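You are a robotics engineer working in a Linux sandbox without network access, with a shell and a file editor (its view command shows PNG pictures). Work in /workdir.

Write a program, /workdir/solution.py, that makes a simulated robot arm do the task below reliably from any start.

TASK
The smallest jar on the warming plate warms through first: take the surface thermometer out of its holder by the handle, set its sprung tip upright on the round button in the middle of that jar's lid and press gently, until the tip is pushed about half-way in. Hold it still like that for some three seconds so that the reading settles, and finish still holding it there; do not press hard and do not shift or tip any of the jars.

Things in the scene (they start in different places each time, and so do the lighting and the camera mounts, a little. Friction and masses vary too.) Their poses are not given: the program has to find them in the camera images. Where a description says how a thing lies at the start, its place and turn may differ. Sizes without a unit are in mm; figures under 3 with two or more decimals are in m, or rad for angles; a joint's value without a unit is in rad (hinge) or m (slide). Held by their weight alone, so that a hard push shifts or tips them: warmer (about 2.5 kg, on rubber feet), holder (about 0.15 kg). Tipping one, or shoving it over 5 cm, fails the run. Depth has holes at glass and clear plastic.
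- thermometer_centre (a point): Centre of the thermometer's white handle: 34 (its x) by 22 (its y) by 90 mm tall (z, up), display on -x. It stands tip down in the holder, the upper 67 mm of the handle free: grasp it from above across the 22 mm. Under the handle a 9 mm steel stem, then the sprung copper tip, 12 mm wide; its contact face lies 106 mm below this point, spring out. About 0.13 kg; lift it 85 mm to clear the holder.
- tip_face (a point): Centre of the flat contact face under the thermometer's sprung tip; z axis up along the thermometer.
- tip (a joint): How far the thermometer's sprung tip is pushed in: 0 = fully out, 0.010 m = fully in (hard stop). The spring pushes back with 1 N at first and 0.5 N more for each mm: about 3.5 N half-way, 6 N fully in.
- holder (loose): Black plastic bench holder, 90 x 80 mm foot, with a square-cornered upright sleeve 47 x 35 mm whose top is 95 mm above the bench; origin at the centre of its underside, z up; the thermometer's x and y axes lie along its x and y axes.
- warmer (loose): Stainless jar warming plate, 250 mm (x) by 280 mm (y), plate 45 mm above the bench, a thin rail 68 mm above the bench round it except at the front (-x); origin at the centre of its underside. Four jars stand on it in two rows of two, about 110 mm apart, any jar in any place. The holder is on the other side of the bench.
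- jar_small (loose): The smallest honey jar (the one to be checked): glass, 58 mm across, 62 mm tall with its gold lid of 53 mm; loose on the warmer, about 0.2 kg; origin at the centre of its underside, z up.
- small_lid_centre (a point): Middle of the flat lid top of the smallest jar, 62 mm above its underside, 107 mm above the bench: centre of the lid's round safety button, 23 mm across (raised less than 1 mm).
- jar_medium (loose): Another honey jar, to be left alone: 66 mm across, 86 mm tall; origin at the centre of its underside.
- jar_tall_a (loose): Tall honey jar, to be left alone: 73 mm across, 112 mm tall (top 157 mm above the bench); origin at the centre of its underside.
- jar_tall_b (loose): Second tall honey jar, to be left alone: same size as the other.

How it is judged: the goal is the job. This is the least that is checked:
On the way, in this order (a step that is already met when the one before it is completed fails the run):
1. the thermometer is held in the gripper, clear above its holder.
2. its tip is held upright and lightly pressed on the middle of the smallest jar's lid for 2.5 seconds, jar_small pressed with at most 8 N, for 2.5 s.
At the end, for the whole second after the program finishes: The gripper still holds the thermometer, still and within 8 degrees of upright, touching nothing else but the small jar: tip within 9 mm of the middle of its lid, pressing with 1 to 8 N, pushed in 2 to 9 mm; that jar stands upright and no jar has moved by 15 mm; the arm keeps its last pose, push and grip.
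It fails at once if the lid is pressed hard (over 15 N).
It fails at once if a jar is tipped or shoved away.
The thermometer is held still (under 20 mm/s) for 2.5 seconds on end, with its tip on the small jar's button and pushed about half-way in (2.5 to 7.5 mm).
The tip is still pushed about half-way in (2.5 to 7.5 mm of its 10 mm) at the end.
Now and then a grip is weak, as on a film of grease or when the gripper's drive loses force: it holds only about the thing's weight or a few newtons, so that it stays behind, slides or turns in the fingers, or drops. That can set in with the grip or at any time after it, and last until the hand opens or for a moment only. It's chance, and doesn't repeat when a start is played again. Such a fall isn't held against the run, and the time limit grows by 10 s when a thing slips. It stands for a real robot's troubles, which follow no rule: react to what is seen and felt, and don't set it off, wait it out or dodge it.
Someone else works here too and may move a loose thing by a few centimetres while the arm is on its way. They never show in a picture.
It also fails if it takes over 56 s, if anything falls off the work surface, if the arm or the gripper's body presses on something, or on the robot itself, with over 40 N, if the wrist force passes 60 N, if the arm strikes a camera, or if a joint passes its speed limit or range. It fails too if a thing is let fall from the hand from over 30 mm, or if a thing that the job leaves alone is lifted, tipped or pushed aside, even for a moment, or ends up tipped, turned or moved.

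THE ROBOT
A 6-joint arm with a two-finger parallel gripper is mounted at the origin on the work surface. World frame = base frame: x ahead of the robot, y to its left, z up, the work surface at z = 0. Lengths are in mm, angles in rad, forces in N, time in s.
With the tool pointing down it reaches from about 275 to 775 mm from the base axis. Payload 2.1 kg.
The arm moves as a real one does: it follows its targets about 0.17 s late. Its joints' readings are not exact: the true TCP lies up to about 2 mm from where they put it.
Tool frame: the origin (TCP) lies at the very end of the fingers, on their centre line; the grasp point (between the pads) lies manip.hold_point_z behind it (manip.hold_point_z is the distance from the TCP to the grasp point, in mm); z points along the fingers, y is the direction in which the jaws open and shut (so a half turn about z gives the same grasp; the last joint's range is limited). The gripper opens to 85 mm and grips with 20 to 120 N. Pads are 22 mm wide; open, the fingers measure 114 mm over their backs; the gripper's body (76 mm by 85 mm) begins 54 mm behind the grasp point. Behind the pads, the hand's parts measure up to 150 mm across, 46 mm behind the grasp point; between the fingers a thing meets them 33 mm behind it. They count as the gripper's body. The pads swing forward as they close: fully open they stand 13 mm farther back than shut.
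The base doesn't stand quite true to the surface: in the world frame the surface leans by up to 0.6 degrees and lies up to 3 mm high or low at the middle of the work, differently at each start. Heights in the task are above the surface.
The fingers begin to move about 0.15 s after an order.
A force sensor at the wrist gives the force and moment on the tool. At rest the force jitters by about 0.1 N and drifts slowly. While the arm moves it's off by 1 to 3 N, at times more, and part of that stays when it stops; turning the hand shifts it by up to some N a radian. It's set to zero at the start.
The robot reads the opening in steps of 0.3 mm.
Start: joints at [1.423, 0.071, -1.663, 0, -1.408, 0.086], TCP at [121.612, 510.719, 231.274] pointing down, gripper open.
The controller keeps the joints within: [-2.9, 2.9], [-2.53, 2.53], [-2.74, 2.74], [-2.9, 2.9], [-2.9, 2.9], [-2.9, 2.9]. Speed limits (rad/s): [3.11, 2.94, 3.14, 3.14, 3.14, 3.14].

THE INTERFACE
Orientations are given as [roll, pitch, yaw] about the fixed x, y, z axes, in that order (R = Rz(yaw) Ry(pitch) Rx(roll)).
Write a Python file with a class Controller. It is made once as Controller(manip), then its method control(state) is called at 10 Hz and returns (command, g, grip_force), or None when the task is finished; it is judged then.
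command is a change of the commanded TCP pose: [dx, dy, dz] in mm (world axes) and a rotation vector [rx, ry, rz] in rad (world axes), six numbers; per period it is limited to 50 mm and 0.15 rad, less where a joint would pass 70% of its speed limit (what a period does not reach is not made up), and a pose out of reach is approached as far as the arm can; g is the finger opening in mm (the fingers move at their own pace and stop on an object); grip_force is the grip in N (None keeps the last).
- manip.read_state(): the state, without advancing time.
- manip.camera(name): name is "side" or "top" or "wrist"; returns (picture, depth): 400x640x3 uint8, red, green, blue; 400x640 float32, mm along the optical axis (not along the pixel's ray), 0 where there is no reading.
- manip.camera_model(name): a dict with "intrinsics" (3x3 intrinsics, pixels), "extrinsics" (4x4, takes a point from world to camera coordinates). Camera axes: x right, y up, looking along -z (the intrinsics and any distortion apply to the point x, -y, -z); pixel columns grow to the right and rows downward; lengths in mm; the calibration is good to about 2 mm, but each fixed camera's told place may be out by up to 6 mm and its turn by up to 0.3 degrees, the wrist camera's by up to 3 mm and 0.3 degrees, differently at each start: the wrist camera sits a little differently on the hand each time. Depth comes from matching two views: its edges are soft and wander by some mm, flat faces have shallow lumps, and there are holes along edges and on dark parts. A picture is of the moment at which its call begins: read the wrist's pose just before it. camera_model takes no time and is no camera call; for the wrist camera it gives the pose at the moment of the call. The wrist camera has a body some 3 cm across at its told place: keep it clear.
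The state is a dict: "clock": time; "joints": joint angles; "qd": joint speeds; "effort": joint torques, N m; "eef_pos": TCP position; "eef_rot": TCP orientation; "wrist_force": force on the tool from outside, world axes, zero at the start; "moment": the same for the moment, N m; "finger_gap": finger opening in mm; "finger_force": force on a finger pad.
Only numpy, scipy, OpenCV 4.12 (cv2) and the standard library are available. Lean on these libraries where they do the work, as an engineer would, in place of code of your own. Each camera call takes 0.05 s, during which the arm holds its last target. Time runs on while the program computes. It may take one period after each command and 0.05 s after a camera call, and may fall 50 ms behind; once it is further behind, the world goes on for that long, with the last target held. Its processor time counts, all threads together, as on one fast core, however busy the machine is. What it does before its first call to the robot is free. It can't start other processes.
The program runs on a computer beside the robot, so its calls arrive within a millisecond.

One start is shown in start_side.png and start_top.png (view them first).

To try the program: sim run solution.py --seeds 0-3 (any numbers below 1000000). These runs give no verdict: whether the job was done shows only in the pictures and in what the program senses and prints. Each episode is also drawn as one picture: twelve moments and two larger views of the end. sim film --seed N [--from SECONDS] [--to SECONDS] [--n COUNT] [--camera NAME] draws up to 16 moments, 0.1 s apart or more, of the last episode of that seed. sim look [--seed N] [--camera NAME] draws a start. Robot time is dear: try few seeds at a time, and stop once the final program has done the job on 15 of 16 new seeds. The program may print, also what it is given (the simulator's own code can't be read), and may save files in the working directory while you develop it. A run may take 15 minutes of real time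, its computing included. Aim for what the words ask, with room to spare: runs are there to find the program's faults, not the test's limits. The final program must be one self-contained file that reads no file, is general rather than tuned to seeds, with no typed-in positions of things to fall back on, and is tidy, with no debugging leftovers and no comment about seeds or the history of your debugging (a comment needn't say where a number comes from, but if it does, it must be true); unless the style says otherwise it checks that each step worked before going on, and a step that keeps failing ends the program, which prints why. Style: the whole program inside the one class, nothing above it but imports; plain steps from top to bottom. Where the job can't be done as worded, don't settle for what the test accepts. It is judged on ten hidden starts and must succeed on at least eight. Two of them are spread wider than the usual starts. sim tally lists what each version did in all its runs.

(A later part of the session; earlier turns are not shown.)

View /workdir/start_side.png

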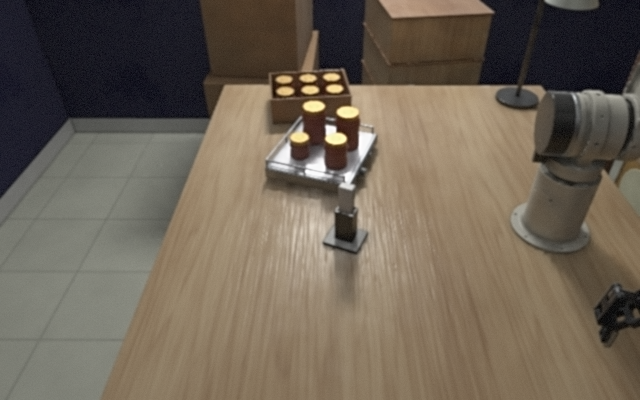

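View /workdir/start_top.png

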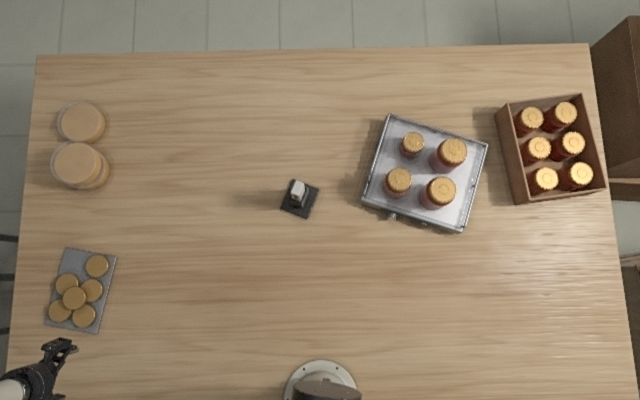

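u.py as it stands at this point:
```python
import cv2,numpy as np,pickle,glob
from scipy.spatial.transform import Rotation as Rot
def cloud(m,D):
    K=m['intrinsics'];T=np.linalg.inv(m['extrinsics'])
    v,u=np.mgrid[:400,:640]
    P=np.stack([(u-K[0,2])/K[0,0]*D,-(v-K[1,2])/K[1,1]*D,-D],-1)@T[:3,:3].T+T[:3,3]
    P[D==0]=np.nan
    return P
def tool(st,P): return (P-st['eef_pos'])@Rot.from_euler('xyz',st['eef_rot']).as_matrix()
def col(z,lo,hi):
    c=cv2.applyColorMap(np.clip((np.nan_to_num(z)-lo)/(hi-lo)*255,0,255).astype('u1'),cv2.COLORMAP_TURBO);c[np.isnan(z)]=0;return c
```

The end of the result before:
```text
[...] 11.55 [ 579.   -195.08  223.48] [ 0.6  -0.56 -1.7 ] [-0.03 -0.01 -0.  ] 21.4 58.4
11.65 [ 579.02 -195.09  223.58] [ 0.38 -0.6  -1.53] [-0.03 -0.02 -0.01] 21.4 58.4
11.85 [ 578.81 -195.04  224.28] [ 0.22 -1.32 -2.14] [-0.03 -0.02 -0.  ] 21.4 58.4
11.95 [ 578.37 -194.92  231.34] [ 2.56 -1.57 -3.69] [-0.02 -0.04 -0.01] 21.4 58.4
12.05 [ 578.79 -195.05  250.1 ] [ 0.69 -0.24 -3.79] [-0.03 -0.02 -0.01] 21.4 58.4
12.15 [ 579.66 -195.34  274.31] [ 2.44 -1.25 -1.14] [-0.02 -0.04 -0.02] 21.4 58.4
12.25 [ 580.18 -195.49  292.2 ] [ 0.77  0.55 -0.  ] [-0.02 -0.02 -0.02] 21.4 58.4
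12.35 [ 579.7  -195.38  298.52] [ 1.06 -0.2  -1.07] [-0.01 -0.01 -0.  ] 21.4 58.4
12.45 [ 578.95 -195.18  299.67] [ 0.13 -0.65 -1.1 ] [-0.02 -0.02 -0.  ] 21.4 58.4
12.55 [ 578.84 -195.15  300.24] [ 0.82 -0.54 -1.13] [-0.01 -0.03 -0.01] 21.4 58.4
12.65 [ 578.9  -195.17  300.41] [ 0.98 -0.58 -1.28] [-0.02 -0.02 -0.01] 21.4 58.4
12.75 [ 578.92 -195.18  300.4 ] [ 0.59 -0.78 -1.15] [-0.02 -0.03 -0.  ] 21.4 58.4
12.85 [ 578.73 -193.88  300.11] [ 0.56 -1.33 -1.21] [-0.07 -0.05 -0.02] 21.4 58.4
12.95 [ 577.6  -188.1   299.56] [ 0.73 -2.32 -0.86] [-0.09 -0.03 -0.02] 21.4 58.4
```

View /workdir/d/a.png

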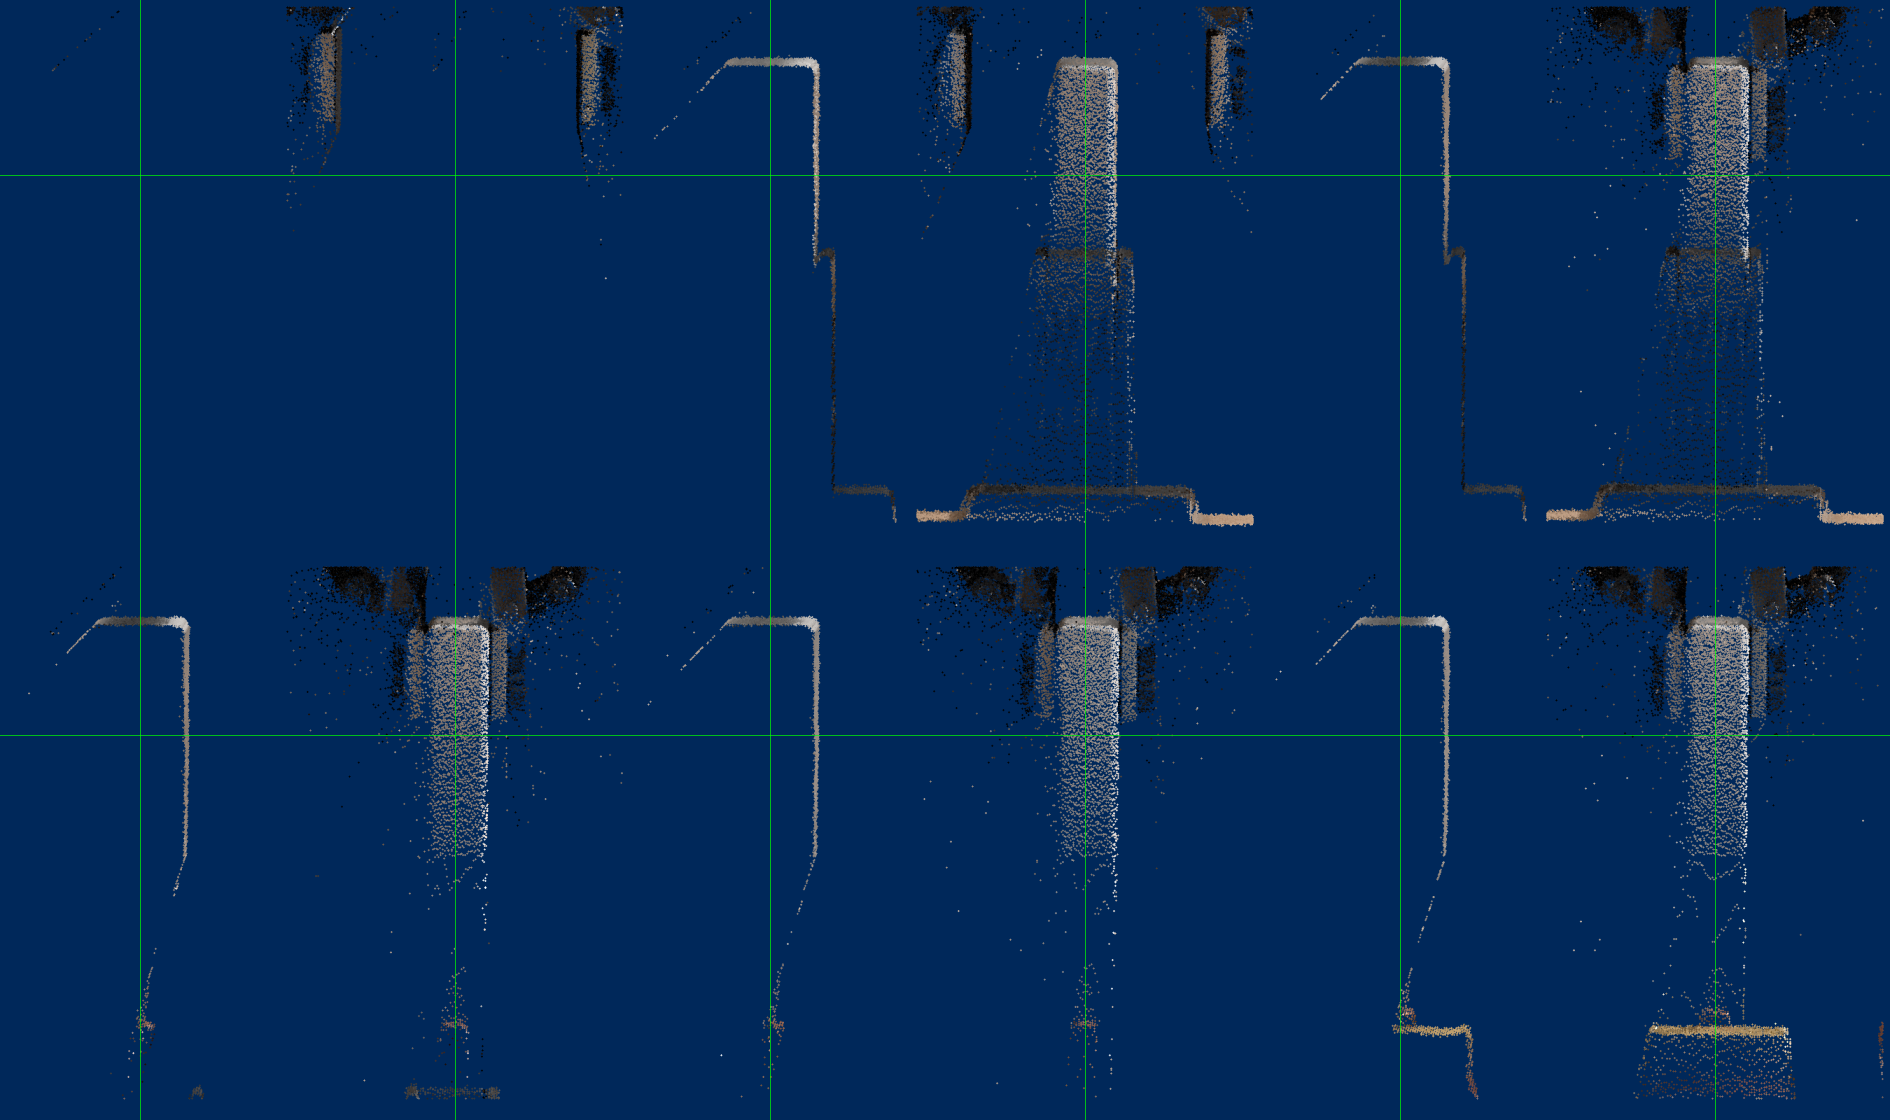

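```bash
cd /workdir; cat > solution.py <<'E'
import cv2
import numpy as np
from scipy.spatial.transform import Rotation


class Controller:
    """Takes the thermometer from its holder and holds its tip on the smallest jar's lid.

    The steps are generators that yield one command per period. Units: mm, rad, N, s.
    """

    HANDLE_TOP = 162.0      # above the bench, standing in the holder
    HANDLE_HALF_X = 17.0
    LENGTH = 151.0          # top of the handle to the tip face, spring out
    SLEEVE_TOP = 95.0
    PLATE_TOP = 45.0
    LID_TOP = 107.0
    TALLEST_JAR = 157.0
    GRASP_DEPTH = 45.0      # fingertips below the top of the handle
    OPEN = 85.0
    GRIP = 80.0
    PUSH = 5.0              # wanted travel of the sprung tip
    HOLD_TIME = 3.5

    class Failed(Exception):
        """A step cannot be done; the text says why."""

    class Dropped(Exception):
        """The thermometer has left the fingers."""

    def __init__(self, manip):
        self.manip = manip
        self.opening = self.OPEN
        self.steps = self.job()

    def control(self, state):
        self.state = state
        try:
            command = next(self.steps, None)
        except self.Failed as reason:
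            print(f"Stopped: {reason}")
            return None
        return None if command is None else (command, self.opening, self.GRIP)

    # ------------------------------------------------------------------ the job

    def job(self):
        self.target_pos, self.target_rot = self.tool_pose(self.state)
        handle, self.lid = self.survey()
        try:
            yield from self.take_from_holder(handle)
            yield from self.carry_to_jar()
            yield from self.measure_jar()
        except self.Dropped:
            yield from self.wait(15)
            for camera in ("top", "side", "wrist"):
                self.look(camera)
            raise self.Failed("dropped")

    def survey(self):
        """Rough places of the handle's top and the small lid, from the fixed cameras."""
        handle = lid = None
        for camera in ("top", "side", "top", "side"):
            view = self.look(camera)
            handle = handle or self.find_handle(view)
            lid = self.find_lid(view) if lid is None else lid
            if handle and lid is not None:
                return handle[0], lid
        raise self.Failed("cannot see the " + ("small jar" if handle else "thermometer"))

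    def take_from_holder(self, top):
        """Grasp the handle and lift it clear; set it back and grasp anew if it slips."""
        yaw = np.arctan2(top[1], top[0])
        for _ in range(5):
            top, yaw = yield from self.line_up_over_handle(top, yaw)
            grasp, down = top - [0, 0, self.GRASP_DEPTH], self.pointing_down(yaw)
            arrived = yield from self.move(grasp, down, speed=120, force_limit=8)
            seen = self.find_handle(self.look("wrist"), near=top)
            if not arrived or not seen or np.linalg.norm(seen[0][:2] - top[:2]) > 4:
                print("The handle is not between the fingers: lining up again.")
                yield from self.move(top + [0, 0, 40], down)
                continue
            yield from self.set_fingers(0)
            if (yield from self.lift_out(grasp, down)):
                return
            print("The grip did not hold: grasping again.")
            yield from self.set_fingers(self.OPEN)
            yield from self.move([*grasp[:2], max(top[2] + 40, self.target_pos[2])], down)
        raise self.Failed("the thermometer would not come out of its holder")

    def line_up_over_handle(self, top, yaw):
        """Hover over the handle until the wrist camera finds it straight below the hand."""
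        height = 60
        for _ in range(6):
            yield from self.move(top + [0, 0, height], self.pointing_down(yaw), speed=450)
            seen = self.find_handle(self.look("wrist"), near=top)
            if not seen:
                height = 130
                continue
            turn = (seen[1] - yaw + np.pi / 2) % np.pi - np.pi / 2
            lined_up = height < 50 and np.linalg.norm(seen[0] - top) < 4 and abs(turn) < 0.1
            top, yaw, height = seen[0], yaw + turn, 25
            if lined_up:
                return top, yaw
        raise self.Failed("cannot line the hand up over the thermometer's handle")

    def lift_out(self, grasp, down):
        """Lift in two stages. If the handle lags behind, lower it back and return False."""
        gripped = self.pose_in_hand(self.look("wrist"))
        if not gripped or abs(self.state["finger_gap"] - 22) > 4:
            return False
        for rise in (20, 105):
            yield from self.move(grasp + [0, 0, rise], down, speed=130)
            held = self.pose_in_hand(self.look("wrist"))
            if not held:
                return False
            slid = held[0][2] - gripped[0][2]
            if slid > 3:
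                yield from self.move(grasp + [0, 0, min(slid, rise)], down, speed=130, force_limit=6)
                return False
        return True

    def carry_to_jar(self):
        """Cross to the small jar, high enough to clear the tall ones even if the handle slides."""
        height = self.lid[2] - self.LID_TOP + self.TALLEST_JAR + self.LENGTH
        yield from self.move([*self.target_pos[:2], height], self.target_rot, speed=200)
        yield from self.move([*self.lid[:2], height], self.target_rot, speed=300)

    def measure_jar(self):
        """Set the tip on the button and hold it there; lift off and start over if that goes wrong."""
        for _ in range(4):
            yield from self.line_up_over_lid()
            trouble = yield from self.press_and_hold()
            if not trouble:
                return
            print(f"Lifting off to try again: {trouble}.")
            yield from self.move(self.target_pos + [0, 0, 25], self.target_rot, speed=60)
        raise self.Failed(trouble)

    def line_up_over_lid(self):
        """Bring the tip, upright, to rest just above the button, looking again after each move."""
        for _ in range(8):
            tip, tip_in_hand, tilt, lid_seen = self.look_at_tip_and_lid()
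            if not lid_seen:
                yield from self.move(self.target_pos + [0, 0, 30], self.target_rot)
                continue
            off_centre, gap = np.linalg.norm((tip - self.lid)[:2]), tip[2] - self.lid[2]
            if off_centre < 2 and 2.5 < gap < 9 and self.lean(tilt) < 0.05:
                return
            rot = self.pointing_down(self.target_rot.as_euler("xyz")[2]) * Rotation.from_rotvec([0, -tilt, 0])
            if off_centre > 15:
                gap = max(gap, 20)
            else:
                gap = 25 if gap > 40 else 5
            yield from self.move(self.lid + [0, 0, gap] - rot.apply(tip_in_hand), rot, speed=130, force_limit=6)
        raise self.Failed("cannot line the tip up over the small jar's lid")

    def press_and_hold(self):
        """Push the tip half-way in and keep still. Returns None when done, else what went wrong.

        The tip's travel is both felt (the spring's force) and seen (handle against lid), so a
        handle that slides in the fingers is simply followed.
        """
        unloaded = yield from self.mean_lift(6)
        still_since, deadline = None, self.state["clock"] + 15
        while self.state["clock"] < deadline:
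            force = (yield from self.mean_lift(3)) - unloaded
            tip, _, tilt, lid_seen = self.look_at_tip_and_lid()
            seen, felt = self.lid[2] - tip[2], (force - 1.0) / 0.5
            push = (seen + felt) / 2 if force > 0.8 else min(seen, 1.0)
            if force > 7 or (abs(seen - felt) > 4 and max(seen, felt) > 3):
                return "the force does not match the tip's travel"
            if not lid_seen or np.linalg.norm((tip - self.lid)[:2]) > 5:
                return "the tip is off the button"
            if self.lean(tilt) > 0.1:
                return "the thermometer has turned in the fingers"
            if abs(push - self.PUSH) > (0.6 if still_since is None else 1.2):
                still_since = None
                step = np.clip(self.PUSH - push, -3, 4)
                yield from self.move(self.target_pos - [0, 0, step], self.target_rot, speed=12, settle=2)
            elif still_since is None:
                still_since = self.state["clock"]
            elif self.state["clock"] - still_since > self.HOLD_TIME:
                print(f"Done: tip pushed in {seen:.1f} mm as seen, {felt:.1f} mm as felt ({force:.1f} N).")
                return None
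        return "the tip does not stay half-way in"

    # ------------------------------------------------------------------ moving and feeling

    @staticmethod
    def tool_pose(state):
        return np.array(state["eef_pos"], float), Rotation.from_euler("xyz", state["eef_rot"])

    @staticmethod
    def pointing_down(yaw):
        return Rotation.from_euler("xyz", [np.pi, 0, yaw])

    def lean(self, tilt):
        """Angle from upright of a thermometer turned by tilt about the tool's y axis."""
        axis = self.tool_pose(self.state)[1].apply([np.sin(tilt), 0, np.cos(tilt)])
        return np.arccos(np.clip(-axis[2], -1, 1))

    def wait(self, periods):
        for _ in range(periods):
            yield np.zeros(6)

    def move(self, pos, rot, speed=200, force_limit=25, settle=3):
        """Smooth move, curving round the base. Returns False if it met something on the way."""
        ends = np.array([self.target_pos, pos], float)
        polar = np.c_[np.hypot(ends[:, 0], ends[:, 1]), np.arctan2(ends[:, 1], ends[:, 0]), ends[:, 2]]
        start_rot = self.target_rot
        turn = (rot * start_rot.inv()).as_rotvec()
        distance = np.linalg.norm(ends[1] - ends[0])
        seconds = max(1.5 * distance / speed, np.sqrt(6 * distance / 900), 1.5 * np.linalg.norm(turn) / 1.2)
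        t = np.linspace(0, 1, int(seconds * 10) + 2)[1:]
        free = np.array(self.state["wrist_force"])
        for share in t * t * (3 - 2 * t):
            radius, bearing, z = polar[0] + share * (polar[1] - polar[0])
            yield self.aim([radius * np.cos(bearing), radius * np.sin(bearing), z],
                           Rotation.from_rotvec(share * turn) * start_rot)
            if np.linalg.norm(self.state["wrist_force"] - free) > force_limit:
                yield self.aim(*self.tool_pose(self.state))
                yield from self.wait(settle)
                return False
        yield from self.wait(settle)
        if np.linalg.norm(self.state["eef_pos"] - ends[1]) > 4:
            yield from self.wait(3)
            self.target_pos, self.target_rot = self.tool_pose(self.state)
        return True

    def aim(self, pos, rot):
        """The command that puts the arm's target at this pose."""
        command = np.r_[pos - self.target_pos, (rot * self.target_rot.inv()).as_rotvec()]
        self.target_pos, self.target_rot = np.array(pos, float), rot
        return command

    def set_fingers(self, opening):
        self.opening = opening
        yield from self.wait(3)
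        for _ in range(15):
            before = self.state["finger_gap"]
            yield from self.wait(1)
            if abs(self.state["finger_gap"] - before) < 0.5:
                return

    def mean_lift(self, periods):
        """Upward force on the tool, averaged with the arm at rest."""
        readings = []
        for _ in range(periods):
            yield from self.wait(1)
            readings.append(self.state["wrist_force"][2])
        return np.mean(readings)

    # ------------------------------------------------------------------ seeing

    def look(self, camera):
        """One picture as world points, with their colours and their heights above the bench."""
        pose = self.tool_pose(self.manip.read_state())
        model = self.manip.camera_model(camera)
        picture, depth = self.manip.camera(camera)
        k, to_world = model["intrinsics"], np.linalg.inv(model["extrinsics"])
        rows, cols = np.nonzero(depth)
        rays = np.c_[(cols - k[0, 2]) / k[0, 0], (k[1, 2] - rows) / k[1, 1], -np.ones(len(rows))]
        points = (rays * depth[rows, cols, None]) @ to_world[:3, :3].T + to_world[:3, 3]
        bench = points[::23]
        bench = bench[(np.abs(bench[:, 2]) < 25) & (np.hypot(bench[:, 0] - 500, bench[:, 1]) < 550)]
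        plane = np.zeros(3)
        for tolerance in (8, 4, 2.5, 2.5):
            if len(bench) > 100:
                basis = np.c_[bench[:, :2], np.ones(len(bench))]
                plane = np.linalg.lstsq(basis, bench[:, 2], rcond=None)[0]
                bench = bench[np.abs(basis @ plane - bench[:, 2]) < tolerance]
        return {"points": points, "colours": picture[rows, cols], "pose": pose,
                "heights": points[:, 2] - points[:, :2] @ plane[:2] - plane[2],
                "cell": 1.5 if camera == "wrist" else 3.0}

    @staticmethod
    def flat_patches(view, level, near):
        """Indices of the points of each level patch at this height, within reach or near a place."""
        points, cell = view["points"], view["cell"]
        index = np.flatnonzero(np.abs(view["heights"] - level) < (3.5 if cell < 2 else 6))
        if near is None:
            reach = np.hypot(points[index, 0], points[index, 1])
            index = index[(reach > 250) & (reach < 850) & (points[index, 0] > 100)]
        else:
            index = index[np.linalg.norm(points[index, :2] - near[:2], axis=1) < 120]
        if not len(index):
            return []
        cells = ((points[index, :2] - points[index, :2].min(0)) / cell).astype(int) + 5
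        grid = np.zeros(cells.max(0) + 6, np.uint8)
        grid[cells[:, 0], cells[:, 1]] = 1
        grid = cv2.morphologyEx(grid, cv2.MORPH_CLOSE, np.ones((3, 3), np.uint8))
        wall = np.ones((5, 5) if cell < 2 else (3, 3), np.uint8)  # walls are thin seen from above
        count, labels = cv2.connectedComponents(cv2.morphologyEx(grid, cv2.MORPH_OPEN, wall))
        labels = labels[cells[:, 0], cells[:, 1]]
        patches = [index[labels == label] for label in range(1, count)]
        return sorted((patch for patch in patches if len(patch) > 25), key=len, reverse=True)

    def find_handle(self, view, near=None):
        """Centre of the standing handle's top and the heading of its long side, or None."""
        for patch in self.flat_patches(view, self.HANDLE_TOP, near):
            points = view["points"][patch]
            centre, size, angle = cv2.minAreaRect(points[:, :2].astype(np.float32))
            colour = np.median(view["colours"][patch], axis=0)
            if 26 < max(size) < 46 and 14 < min(size) < 31 and colour.min() > 0.65 * colour.max():
                heading = np.radians(angle + (90 if size[0] < size[1] else 0))
                return np.array([*centre, np.median(points[:, 2])]), heading
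        return None

    def find_lid(self, view, near=None):
        """Centre of the small lid: a disc of its size and height, with the plate round it. Or None."""
        plate = view["points"][np.abs(view["heights"] - self.PLATE_TOP) < 4, :2]
        for patch in self.flat_patches(view, self.LID_TOP, near):
            points = view["points"][patch]
            outline = cv2.convexHull(points[:, :2].astype(np.float32))
            centre, radius = cv2.minEnclosingCircle(outline)
            on_plate = np.sum(np.linalg.norm(plate - centre, axis=1) < 80) > len(patch)
            if 21 < radius < 32 and cv2.contourArea(outline) > 0.5 * np.pi * radius ** 2 and on_plate:
                return np.array([*centre, np.median(points[:, 2])])
        return None

    def pose_in_hand(self, view):
        """The tip face (spring out) in the tool frame and the handle's turn about tool y, or None.

        In a slice between the fingers, the handle's top and front faces make a right angle.
        """
        if not 15 < self.state["finger_gap"] < 30:
            return None
        pos, rot = view["pose"]
        points = view["points"][np.abs(view["points"][:, 2] - pos[2]) < 70]
        points = (points - pos) @ rot.as_matrix()
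        points = points[(np.abs(points[:, 0]) < 45) & (points[:, 2] > -57) & (points[:, 2] < 45)]
        profile = points[np.abs(points[:, 1]) < 6][:, [0, 2]]
        if len(profile) < 300:
            return None
        best = (0,)
        for tilt in np.radians(np.arange(-35, 35.5, 1.0)):
            across, along = profile @ [np.cos(tilt), -np.sin(tilt)], profile @ [np.sin(tilt), np.cos(tilt)]
            front, top = self.densest(across), self.densest(along)
            best = max(best, (front.sum() + top.sum(), tilt, front, top), key=lambda fit: fit[0])
        support, tilt, front, top = best
        if support < 0.5 * len(profile):
            return None
        if np.ptp(profile[front & ~top, 1]) > 20:
            tilt = np.arctan(np.polyfit(profile[front & ~top, 1], profile[front & ~top, 0], 1)[0])
        forward, axis = np.array([np.cos(tilt), 0, -np.sin(tilt)]), np.array([np.sin(tilt), 0, np.cos(tilt)])
        front_at, top_at = np.median(profile[front] @ forward[::2]), np.median(profile[top] @ axis[::2])
        face = points[(np.abs(points @ forward - front_at) < 2) & (np.abs(points[:, 1]) < 16)
                      & (points @ axis > top_at + 5)]
        side = np.mean(np.percentile(face[:, 1], [3, 97])) if len(face) > 100 else 0.0
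        return (front_at - self.HANDLE_HALF_X) * forward + [0, side, 0] + (top_at + self.LENGTH) * axis, tilt

    @staticmethod
    def densest(values):
        """Mask of the values in the fullest window 1.6 mm wide."""
        ordered = np.sort(values)
        start = ordered[np.argmax(np.searchsorted(ordered, ordered + 1.6) - np.arange(len(ordered)))]
        return (values >= start) & (values < start + 1.6)

    def look_at_tip_and_lid(self):
        """Update self.lid; returns the tip (world, tool frame), its tilt, and if the lid was seen."""
        view = self.look("wrist")
        held = self.pose_in_hand(view)
        if not held:
            raise self.Dropped
        lid = self.find_lid(view, near=self.lid)
        if lid is not None:
            self.lid = lid
        pos, rot = view["pose"]
        return pos + rot.apply(held[0]), held[0], held[1], lid is not None
E
cat > devtail.py <<'E'

import pickle, time
_Base=Controller
class _M:
    def __init__(s,m,shots): s.m=m; s.shots=shots; s.hold_point_z=m.hold_point_z
    def read_state(s): return s.m.read_state()
    def camera_model(s,n): return s.m.camera_model(n)
    def camera(s,n):
        st=s.m.read_state(); m=s.m.camera_model(n); r=s.m.camera(n); s.shots.append(('',n,st,m,r[0],r[1])); return r
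class Controller(_Base):
    def __init__(s,m):
        np.set_printoptions(precision=1,suppress=True,linewidth=150)
        s.shots=[];s.log=[];s.ev=[]; super().__init__(_M(m,s.shots))
    def control(s,st):
        s.log.append(st)
        r=super().control(st)
        if r is None:
            n='/workdir/d/r_%d'%(time.time()*1000); print(n, 'end %.1f'%st['clock'])
            open(n+'.txt','w').write('\n'.join(s.ev))
            pickle.dump((s.log,s.shots),open(n+'.pkl','wb'))
        return r
    def E(s,*a): s.ev.append('%.1f #%d '%(s.state['clock'],len(s.shots)-1)+' '.join(str(x) for x in a))
    def find_handle(s,v,near=None):
        r=super().find_handle(v,near); s.E('handle',r and (r[0],round(float(np.degrees(r[1])),1))); return r
    def find_lid(s,v,near=None):
        r=super().find_lid(v,near); s.E('lid',r); return r
    def pose_in_hand(s,v):
        r=super().pose_in_hand(v)
        s.E('held',r and (r[0],round(float(np.degrees(r[1])),1),v['pose'][0]+v['pose'][1].apply(r[0])),'gap %.1f ff %.0f'%(s.state['finger_gap'],s.state['finger_force']),s.state['wrist_force']); return r
E
cat > go.sh <<'E'
cat solution.py devtail.py > dev.py; sim run dev.py --seeds $1
E
cat > off.py <<'E'
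from u import *
import sys,time
from solution import Controller
np.set_printoptions(precision=1,suppress=True,linewidth=150)
class M:
    def read_state(s): return s.sh[2]
    def camera_model(s,n): return s.sh[3]
    def camera(s,n): return s.sh[4],s.sh[5]
m=M(); c=Controller(m)
def view(sh):
    m.sh=sh; c.state=sh[2]; return c.look(sh[1])
if __name__=='__main__':
  log,shots=pickle.load(open(sys.argv[1],'rb'))
  for sh in shots:
    t=time.process_time(); v=view(sh); t1=time.process_time()
    print(sh[0],sh[1],c.find_handle(v),c.find_lid(v),c.pose_in_hand(v) if sh[1]=='wrist' else '', '%.3f %.3f'%(t1-t,time.process_time()-t1))
E
OMP_NUM_THREADS=1 python3 off.py $(ls d/ex*|tail -1)
```

```text
start top (array([ 582.2, -190.7,  168. ]), np.float64(0.1750060024775719)) [526.1 161.5 115.2]  0.029 0.008
start side None [519.6 163.2 106.1]  0.018 0.004
start wrist None None None 0.016 0.003
over wrist (array([ 579.6, -194.7,  164.5]), np.float64(0.10459942185028022)) None None 0.015 0.004
over top None [526.5 161.5 115.7]  0.013 0.004
over side None [521.1 162.1 105.5]  0.012 0.004
near wrist (array([ 579.6, -195.3,  164.3]), np.float64(0.12767011173514925)) None None 0.015 0.004
down wrist (array([ 578.5, -195.9,  164.3]), np.float64(0.13365772178110963)) None None 0.016 0.004
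grip wrist (array([ 578.4, -195.4,  164.3]), np.float64(0.11431088011422795)) None (array([ -0.6,   1.1, 110.3]), np.float64(-0.0021986000681478175)) 0.016 0.024
lift wrist None None (array([ -0.7,   1.4, 110.4]), np.float64(-0.002948222345152786)) 0.017 0.023
lift side None [519.4 161.8 106. ]  0.014 0.004
overjar wrist None [519.6 161.8 111.2] (array([ -0.9,   1.3, 110.4]), np.float64(-0.004043129554080565)) 0.014 0.023
overjar side None [518.3 161.9 106.2]  0.016 0.005
overjar top None [524.7 161.2 116.4]  0.018 0.005
25 wrist None [519.6 161.3 111.2] (array([ -0.8,   1.4, 110.3]), np.float64(-0.0032638571043626355)) 0.017 0.028
25 side None [519.7 162.  106.2]  0.019 0.004
6 wrist None [519.9 161.1 111.1] (array([ -0.9,   1.3, 110.3]), np.float64(-0.003923468235235533)) 0.015 0.026
press wrist None [520.4 160.5 111.1] (array([ -0.9,   1.2, 110.3]), np.float64(-0.0043743555258565275)) 0.016 0.026
press side None [519.  163.8 106.4]  0.015 0.005
```

```bash
cd /workdir; bash go.sh 1-6; tail -n 40 $(ls d/r_*.txt | head -2)
```

```text
seed 1: ran (22.9 s)
  peaks (forces smoothed over 0.04 s; joint_speed as a share of its limit): {'wrist_N': 5.97, 'joint_speed': 0.33}
  printed:
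    Done: tip pushed in 5.2 mm as seen, 4.9 mm as felt (3.4 N).
    /workdir/d/r_1799215127220 end 21.6
seed 2: ran (23.7 s, 0.05 s of it while the program computed)
  peaks (forces smoothed over 0.04 s; joint_speed as a share of its limit): {'wrist_N': 9.57, 'joint_speed': 0.27}
  printed:
    Done: tip pushed in 5.2 mm as seen, 5.7 mm as felt (3.8 N).
    /workdir/d/r_1799215127319 end 22.3
seed 3: ran (21.82 s, 0.07 s of it while the program computed)
  peaks (forces smoothed over 0.04 s; joint_speed as a share of its limit): {'wrist_N': 10.9, 'joint_speed': 0.35}
  printed:
    Done: tip pushed in 5.0 mm as seen, 5.6 mm as felt (3.8 N).
    /workdir/d/r_1799215124142 end 20.4
seed 4: ran (21.62 s, 0.07 s of it while the program computed)
  peaks (forces smoothed over 0.04 s; joint_speed as a share of its limit): {'wrist_N': 10.33, 'joint_speed': 0.3}
  printed:
    Done: tip pushed in 5.2 mm as seen, 5.3 mm as felt (3.6 N).
    /workdir/d/r_1799215124097 end 20.2
seed 5: ran (22.72 s, 0.07 s of it while the program computed)
  peaks (forces smoothed over 0.04 s; joint_speed as a share of its limit): {'wrist_N': 10.77, 'joint_speed': 0.32}
  printed:
    Done: tip pushed in 4.8 mm as seen, 5.7 mm as felt (3.9 N).
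    /workdir/d/r_1799215161942 end 21.3
seed 6: ran (23.35 s)
  peaks (forces smoothed over 0.04 s; joint_speed as a share of its limit): {'wrist_N': 9.8, 'joint_speed': 0.31}
  printed:
    Done: tip pushed in 5.0 mm as seen, 4.8 mm as felt (3.4 N).
    /workdir/d/r_1799215162660 end 22.0
seed 1 drawn, picture: /workdir/pics/film_10_1.png
seed 2 drawn, picture: /workdir/pics/film_10_2.png
seed 3 drawn, picture: /workdir/pics/film_10_3.png
seed 4 drawn, picture: /workdir/pics/film_10_4.png
seed 5 drawn, picture: /workdir/pics/film_10_5.png
seed 6 drawn, picture: /workdir/pics/film_10_6.png
6 run
==> d/r_1799215124097.txt <==
4.8 #3 handle (array([505. , -88.1, 162.8]), 169.8)
5.6 #4 held (array([ -2. ,   0.3, 106.3]), -0.3, array([503. , -87.6,  11.9])) gap 21.1 ff 79 [ 0.5  2.6 10.6]
6.3 #5 held (array([ -2. ,   0.5, 106.3]), -0.3, array([502.6, -87.8,  31.5])) gap 21.1 ff 78 [ 0.2  0.4 -1.3]
7.7 #6 held (array([ -2. ,   0.7, 106.3]), -0.3, array([502.5, -87.7, 116.2])) gap 21.1 ff 78 [ 0.5  0.9 -1.9]
10.2 #7 held (array([ -2.2,   0.6, 106.3]), -0.4, array([564.6,  53.3, 200.8])) gap 21.1 ff 78 [ 0.3  1.1 -1.3]
10.2 #7 lid [570.6  54.5 107.2]
11.4 #8 held (array([ -2.3,   0.7, 106.4]), -0.4, array([570.8,  54.7, 132.9])) gap 21.1 ff 78 [ 0.2  1.3 -1.2]
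11.4 #8 lid [571.1  54.8 107. ]
12.2 #9 held (array([ -2.1,   0.7, 106.3]), -0.3, array([571.4,  55. , 112.5])) gap 21.1 ff 78 [ 0.5  0.8 -1.4]
12.2 #9 lid [571.5  53.8 107. ]
13.1 #10 held (array([ -2.1,   0.7, 106.3]), -0.3, array([571.4,  54.9, 112.3])) gap 21.1 ff 78 [ 0.6  1.2 -1.5]
13.1 #10 lid [571.3  54.4 107. ]
14.2 #11 held (array([ -2.2,   0.7, 106.4]), -0.4, array([571.3,  54.9, 108.3])) gap 21.1 ff 78 [ 0.8  1.1 -1.3]
14.2 #11 lid [571.6  54.1 107. ]
15.4 #12 held (array([ -2.2,   0.7, 106.4]), -0.4, array([571.3,  54.9, 104.3])) gap 21.1 ff 78 [0.5 0.1 0.9]
15.4 #12 lid [571.4  54.  107. ]
16.4 #13 held (array([ -2.2,   0.7, 106.3]), -0.4, array([571.3,  54.9, 101.9])) gap 21.1 ff 78 [0.  0.2 2.2]
16.4 #13 lid [571.3  53.8 107. ]
16.7 #14 held (array([ -2. ,   0.7, 106.4]), -0.3, array([571.5,  54.9, 101.8])) gap 21.1 ff 78 [0.3 0.5 2.4]
16.7 #14 lid [573.   53.5 107. ]
17.1 #15 held (array([ -2.1,   0.7, 106.3]), -0.4, array([571.4,  54.9, 101.8])) gap 21.1 ff 78 [0.4 0.4 2.6]
17.1 #15 lid [571.7  53.8 107. ]
17.4 #16 held (array([ -2.1,   0.7, 106.3]), -0.3, array([571.4,  54.9, 101.7])) gap 21.1 ff 78 [0.2 0.5 2.6]
17.4 #16 lid [571.1  53.9 107. ]
17.8 #17 held (array([ -2.6,   0.6, 106.3]), -0.6, array([570.9,  55.1, 101.7])) gap 21.1 ff 78 [0.1 0.3 2.5]
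17.8 #17 lid [571.9  53.8 107. ]
18.1 #18 held (array([ -2.2,   0.6, 106.3]), -0.4, array([571.3,  55. , 101.8])) gap 21.1 ff 78 [0.  0.4 2.4]
18.1 #18 lid [571.9  53.7 107. ]
18.4 #19 held (array([ -2.2,   0.7, 106.3]), -0.3, array([571.4,  54.9, 101.8])) gap 21.1 ff 78 [-0.2  0.6  2.4]
18.4 #19 lid [571.5  53.9 107. ]
18.8 #20 held (array([ -2.1,   0.7, 106.3]), -0.3, array([571.4,  54.9, 101.8])) gap 21.1 ff 78 [0.3 0.4 2.4]
18.8 #20 lid [571.7  53.9 106.9]
19.1 #21 held (array([ -2. ,   0.7, 106.3]), -0.3, array([571.5,  54.9, 101.7])) gap 21.1 ff 78 [0.2 0.5 2.5]
19.1 #21 lid [571.5  54.1 107. ]
19.5 #22 held (array([ -2. ,   0.6, 106.3]), -0.3, array([571.6,  55. , 101.8])) gap 21.1 ff 78 [0.2 0.5 2.4]
19.5 #22 lid [572.1  53.8 107. ]
19.9 #23 held (array([ -2.2,   0.7, 106.3]), -0.4, array([571.3,  54.9, 101.7])) gap 21.1 ff 78 [0.3 0.4 2.2]
19.9 #23 lid [571.4  54.2 107. ]
20.2 #24 held (array([ -2.1,   0.7, 106.3]), -0.3, array([571.4,  54.9, 101.8])) gap 21.1 ff 78 [0.3 0.5 2.6]
20.2 #24 lid [571.6  54.2 107. ]
==> d/r_1799215124142.txt <==
4.8 #3 handle (array([444.6, 176. , 160.2]), 156.2)
5.5 #4 held (array([  0.9,   0.5, 106.2]), 0.3, array([445.8, 175.8,   9.3])) gap 21.1 ff 79 [-1.6  0.6 10.3]
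6.2 #5 held (array([  0.8,   0.5, 106. ]), 0.2, array([445.5, 175.6,  29. ])) gap 21.8 ff 34 [-0.3 -0.4 -1.3]
7.6 #6 held (array([  0.8,   0.7, 106. ]), 0.3, array([445.3, 175.4, 113.7])) gap 21.8 ff 34 [-0.2 -0.7 -1.6]
10.4 #7 held (array([  0.9,   0.7, 106. ]), 0.3, array([514.2, -67.8, 203.2])) gap 21.8 ff 34 [-0.5 -0.5 -1.9]
10.4 #7 lid [514.7 -64.9 104.5]
11.7 #8 held (array([  0.9,   0.7, 106. ]), 0.3, array([515. , -64.8, 130.2])) gap 21.8 ff 34 [-0.2 -0.6 -1.5]
11.7 #8 lid [514.6 -65.  104.6]
12.4 #9 held (array([  0.7,   0.6, 106. ]), 0.2, array([514.6, -64.6, 110.1])) gap 21.8 ff 34 [-0.  -0.9 -1.4]
12.4 #9 lid [514.4 -65.3 104.6]
13.4 #10 held (array([  0.8,   0.6, 106. ]), 0.3, array([514.6, -64.7, 109.9])) gap 21.8 ff 34 [-0.1 -0.6 -1.4]
13.4 #10 lid [514.6 -65.6 104.7]
14.6 #11 held (array([  0.8,   0.7, 106. ]), 0.3, array([514.7, -64.8, 105.9])) gap 21.8 ff 34 [-0.2 -0.4 -1.6]
14.6 #11 lid [514.3 -65.2 104.6]
15.7 #12 held (array([  0.7,   0.6, 106.1]), 0.2, array([514.6, -64.8, 101.9])) gap 21.8 ff 34 [-0.  -0.5  1.1]
15.7 #12 lid [513.8 -65.1 104.6]
16.6 #13 held (array([  0.7,   0.6, 106. ]), 0.2, array([514.6, -64.7,  99.8])) gap 21.8 ff 34 [-0.2 -0.6  2.2]
16.6 #13 lid [514.2 -65.3 104.7]
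16.9 #14 held (array([  0.7,   0.7, 106.1]), 0.3, array([514.6, -64.8,  99.7])) gap 21.8 ff 34 [-0.  -0.6  2.2]
16.9 #14 lid [514.3 -65.5 104.6]
17.2 #15 held (array([  0.6,   0.6, 106. ]), 0.2, array([514.5, -64.7,  99.7])) gap 21.8 ff 34 [-0.3 -0.5  2.2]
17.2 #15 lid [514.5 -65.3 104.7]
17.6 #16 held (array([  0.7,   0.6, 106. ]), 0.2, array([514.6, -64.7,  99.7])) gap 21.8 ff 34 [ 0.1 -0.3  2.3]
17.6 #16 lid [514.7 -65.3 104.6]
17.9 #17 held (array([  0.8,   0.6, 106. ]), 0.3, array([514.7, -64.7,  99.7])) gap 21.8 ff 34 [-0.2 -0.3  2.2]
17.9 #17 lid [514.4 -65.5 104.6]
18.3 #18 held (array([  0.6,   0.6, 106. ]), 0.2, array([514.4, -64.6,  99.7])) gap 21.8 ff 34 [ 0.  -0.2  2. ]
18.3 #18 lid [514.4 -65.6 104.6]
18.6 #19 held (array([  1. ,   0.7, 106. ]), 0.3, array([514.8, -64.9,  99.7])) gap 21.8 ff 34 [ 0.1 -0.5  2.2]
18.6 #19 lid [514.3 -65.4 104.6]
19.0 #20 held (array([  0.8,   0.6, 106. ]), 0.3, array([514.7, -64.8,  99.7])) gap 21.8 ff 34 [ 0.3 -0.4  2.3]
19.0 #20 lid [514.5 -65.8 104.6]
19.4 #21 held (array([  0.8,   0.6, 106. ]), 0.3, array([514.7, -64.8,  99.7])) gap 21.8 ff 34 [-0.2 -0.4  2.3]
19.4 #21 lid [514.3 -65.4 104.6]
19.7 #22 held (array([  0.8,   0.7, 106. ]), 0.3, array([514.6, -64.8,  99.7])) gap 21.8 ff 34 [ 0.2 -0.4  2.3]
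19.7 #22 lid [514.3 -65.3 104.7]
20.1 #23 held (array([  0.7,   0.6, 106. ]), 0.2, array([514.6, -64.7,  99.7])) gap 21.8 ff 34 [ 0.1 -0.5  2.3]
20.1 #23 lid [514.5 -65.8 104.7]
20.4 #24 held (array([  0.9,   0.6, 106. ]), 0.3, array([514.7, -64.8,  99.7])) gap 21.8 ff 34 [ 0.1 -0.2  2.2]
20.4 #24 lid [514.3 -65.4 104.7]
```

```bash
cd /workdir; bash go.sh 7-18 | grep -v drawn; for f in d/r_*.txt; do echo $f $(grep -o 'ff [0-9]*' $f | uniq | tr '\n' ' ' | sed 's/ff //g'); done
```

```text
seed 7: ran (21.92 s, 0.07 s of it while the program computed)
  peaks (forces smoothed over 0.04 s; joint_speed as a share of its limit): {'wrist_N': 7.8, 'joint_speed': 0.26}
  printed:
    Done: tip pushed in 5.1 mm as seen, 5.1 mm as felt (3.5 N).
    /workdir/d/r_1799215216248 end 20.5
seed 8: ran (23.05 s)
  peaks (forces smoothed over 0.04 s; joint_speed as a share of its limit): {'wrist_N': 9.97, 'joint_speed': 0.3}
  printed:
    Done: tip pushed in 5.0 mm as seen, 4.5 mm as felt (3.2 N).
    /workdir/d/r_1799215218878 end 21.7
seed 9: ran (21.35 s)
  peaks (forces smoothed over 0.04 s; joint_speed as a share of its limit): {'wrist_N': 8.49, 'joint_speed': 0.28}
  printed:
    Done: tip pushed in 4.7 mm as seen, 5.8 mm as felt (3.9 N).
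    /workdir/d/r_1799215218751 end 20.0
seed 10: ran (23.25 s)
  peaks (forces smoothed over 0.04 s; joint_speed as a share of its limit): {'wrist_N': 8.42, 'joint_speed': 0.29}
  printed:
    Done: tip pushed in 4.9 mm as seen, 4.4 mm as felt (3.2 N).
    /workdir/d/r_1799215217942 end 21.9
seed 11: ran (24.05 s, 0.05 s of it while the program computed)
  peaks (forces smoothed over 0.04 s; joint_speed as a share of its limit): {'wrist_N': 9.89, 'joint_speed': 0.3}
  printed:
    Done: tip pushed in 5.8 mm as seen, 4.7 mm as felt (3.4 N).
    /workdir/d/r_1799215261877 end 22.6
seed 12: ran (23.0 s)
  peaks (forces smoothed over 0.04 s; joint_speed as a share of its limit): {'wrist_N': 10.54, 'joint_speed': 0.34}
  printed:
    Done: tip pushed in 5.4 mm as seen, 4.2 mm as felt (3.1 N).
    /workdir/d/r_1799215261251 end 21.6
seed 13: ran (22.2 s, 0.05 s of it while the program computed)
  peaks (forces smoothed over 0.04 s; joint_speed as a share of its limit): {'wrist_N': 8.31, 'joint_speed': 0.33}
  printed:
    Done: tip pushed in 5.4 mm as seen, 5.5 mm as felt (3.8 N).
    /workdir/d/r_1799215260345 end 20.8
seed 14: ran (22.45 s)
  peaks (forces smoothed over 0.04 s; joint_speed as a share of its limit): {'wrist_N': 8.3, 'joint_speed': 0.25}
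  printed:
    Done: tip pushed in 5.3 mm as seen, 5.4 mm as felt (3.7 N).
    /workdir/d/r_1799215262532 end 21.1
seed 15: ran (24.11 s, 0.06 s of it while the program computed)
  peaks (forces smoothed over 0.04 s; joint_speed as a share of its limit): {'wrist_N': 6.01, 'joint_speed': 0.29}
  printed:
    Done: tip pushed in 5.2 mm as seen, 5.2 mm as felt (3.6 N).
    /workdir/d/r_1799215304626 end 22.7
seed 16: ran (23.22 s, 0.07 s of it while the program computed)
  peaks (forces smoothed over 0.04 s; joint_speed as a share of its limit): {'wrist_N': 10.74, 'joint_speed': 0.27}
  printed:
    Done: tip pushed in 4.9 mm as seen, 5.5 mm as felt (3.8 N).
    /workdir/d/r_1799215304626 end 21.8
seed 17: ran (22.95 s)
  peaks (forces smoothed over 0.04 s; joint_speed as a share of its limit): {'wrist_N': 10.27, 'joint_speed': 0.3}
  printed:
    Done: tip pushed in 4.3 mm as seen, 5.5 mm as felt (3.8 N).
    /workdir/d/r_1799215307356 end 21.6
seed 18: ran (21.91 s, 0.06 s of it while the program computed)
  peaks (forces smoothed over 0.04 s; joint_speed as a share of its limit): {'wrist_N': 10.24, 'joint_speed': 0.25}
  printed:
    Done: tip pushed in 5.0 mm as seen, 5.3 mm as felt (3.7 N).
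    /workdir/d/r_1799215304479 end 20.5
12 run
d/r_1799215124097.txt 79 78
d/r_1799215124142.txt 79 34
d/r_1799215127220.txt 78
d/r_1799215127319.txt 79 78
d/r_1799215161942.txt 78
d/r_1799215162660.txt 79 78
d/r_1799215216248.txt 79 78 79
d/r_1799215217942.txt 78 79
d/r_1799215218751.txt 78
d/r_1799215218878.txt 79 78
d/r_1799215260345.txt 78
d/r_1799215261251.txt 79 78
d/r_1799215261877.txt 79 78
d/r_1799215262532.txt 79 78
d/r_1799215304479.txt 79 78
d/r_1799215304626.txt 78
d/r_1799215307356.txt 79 78
```

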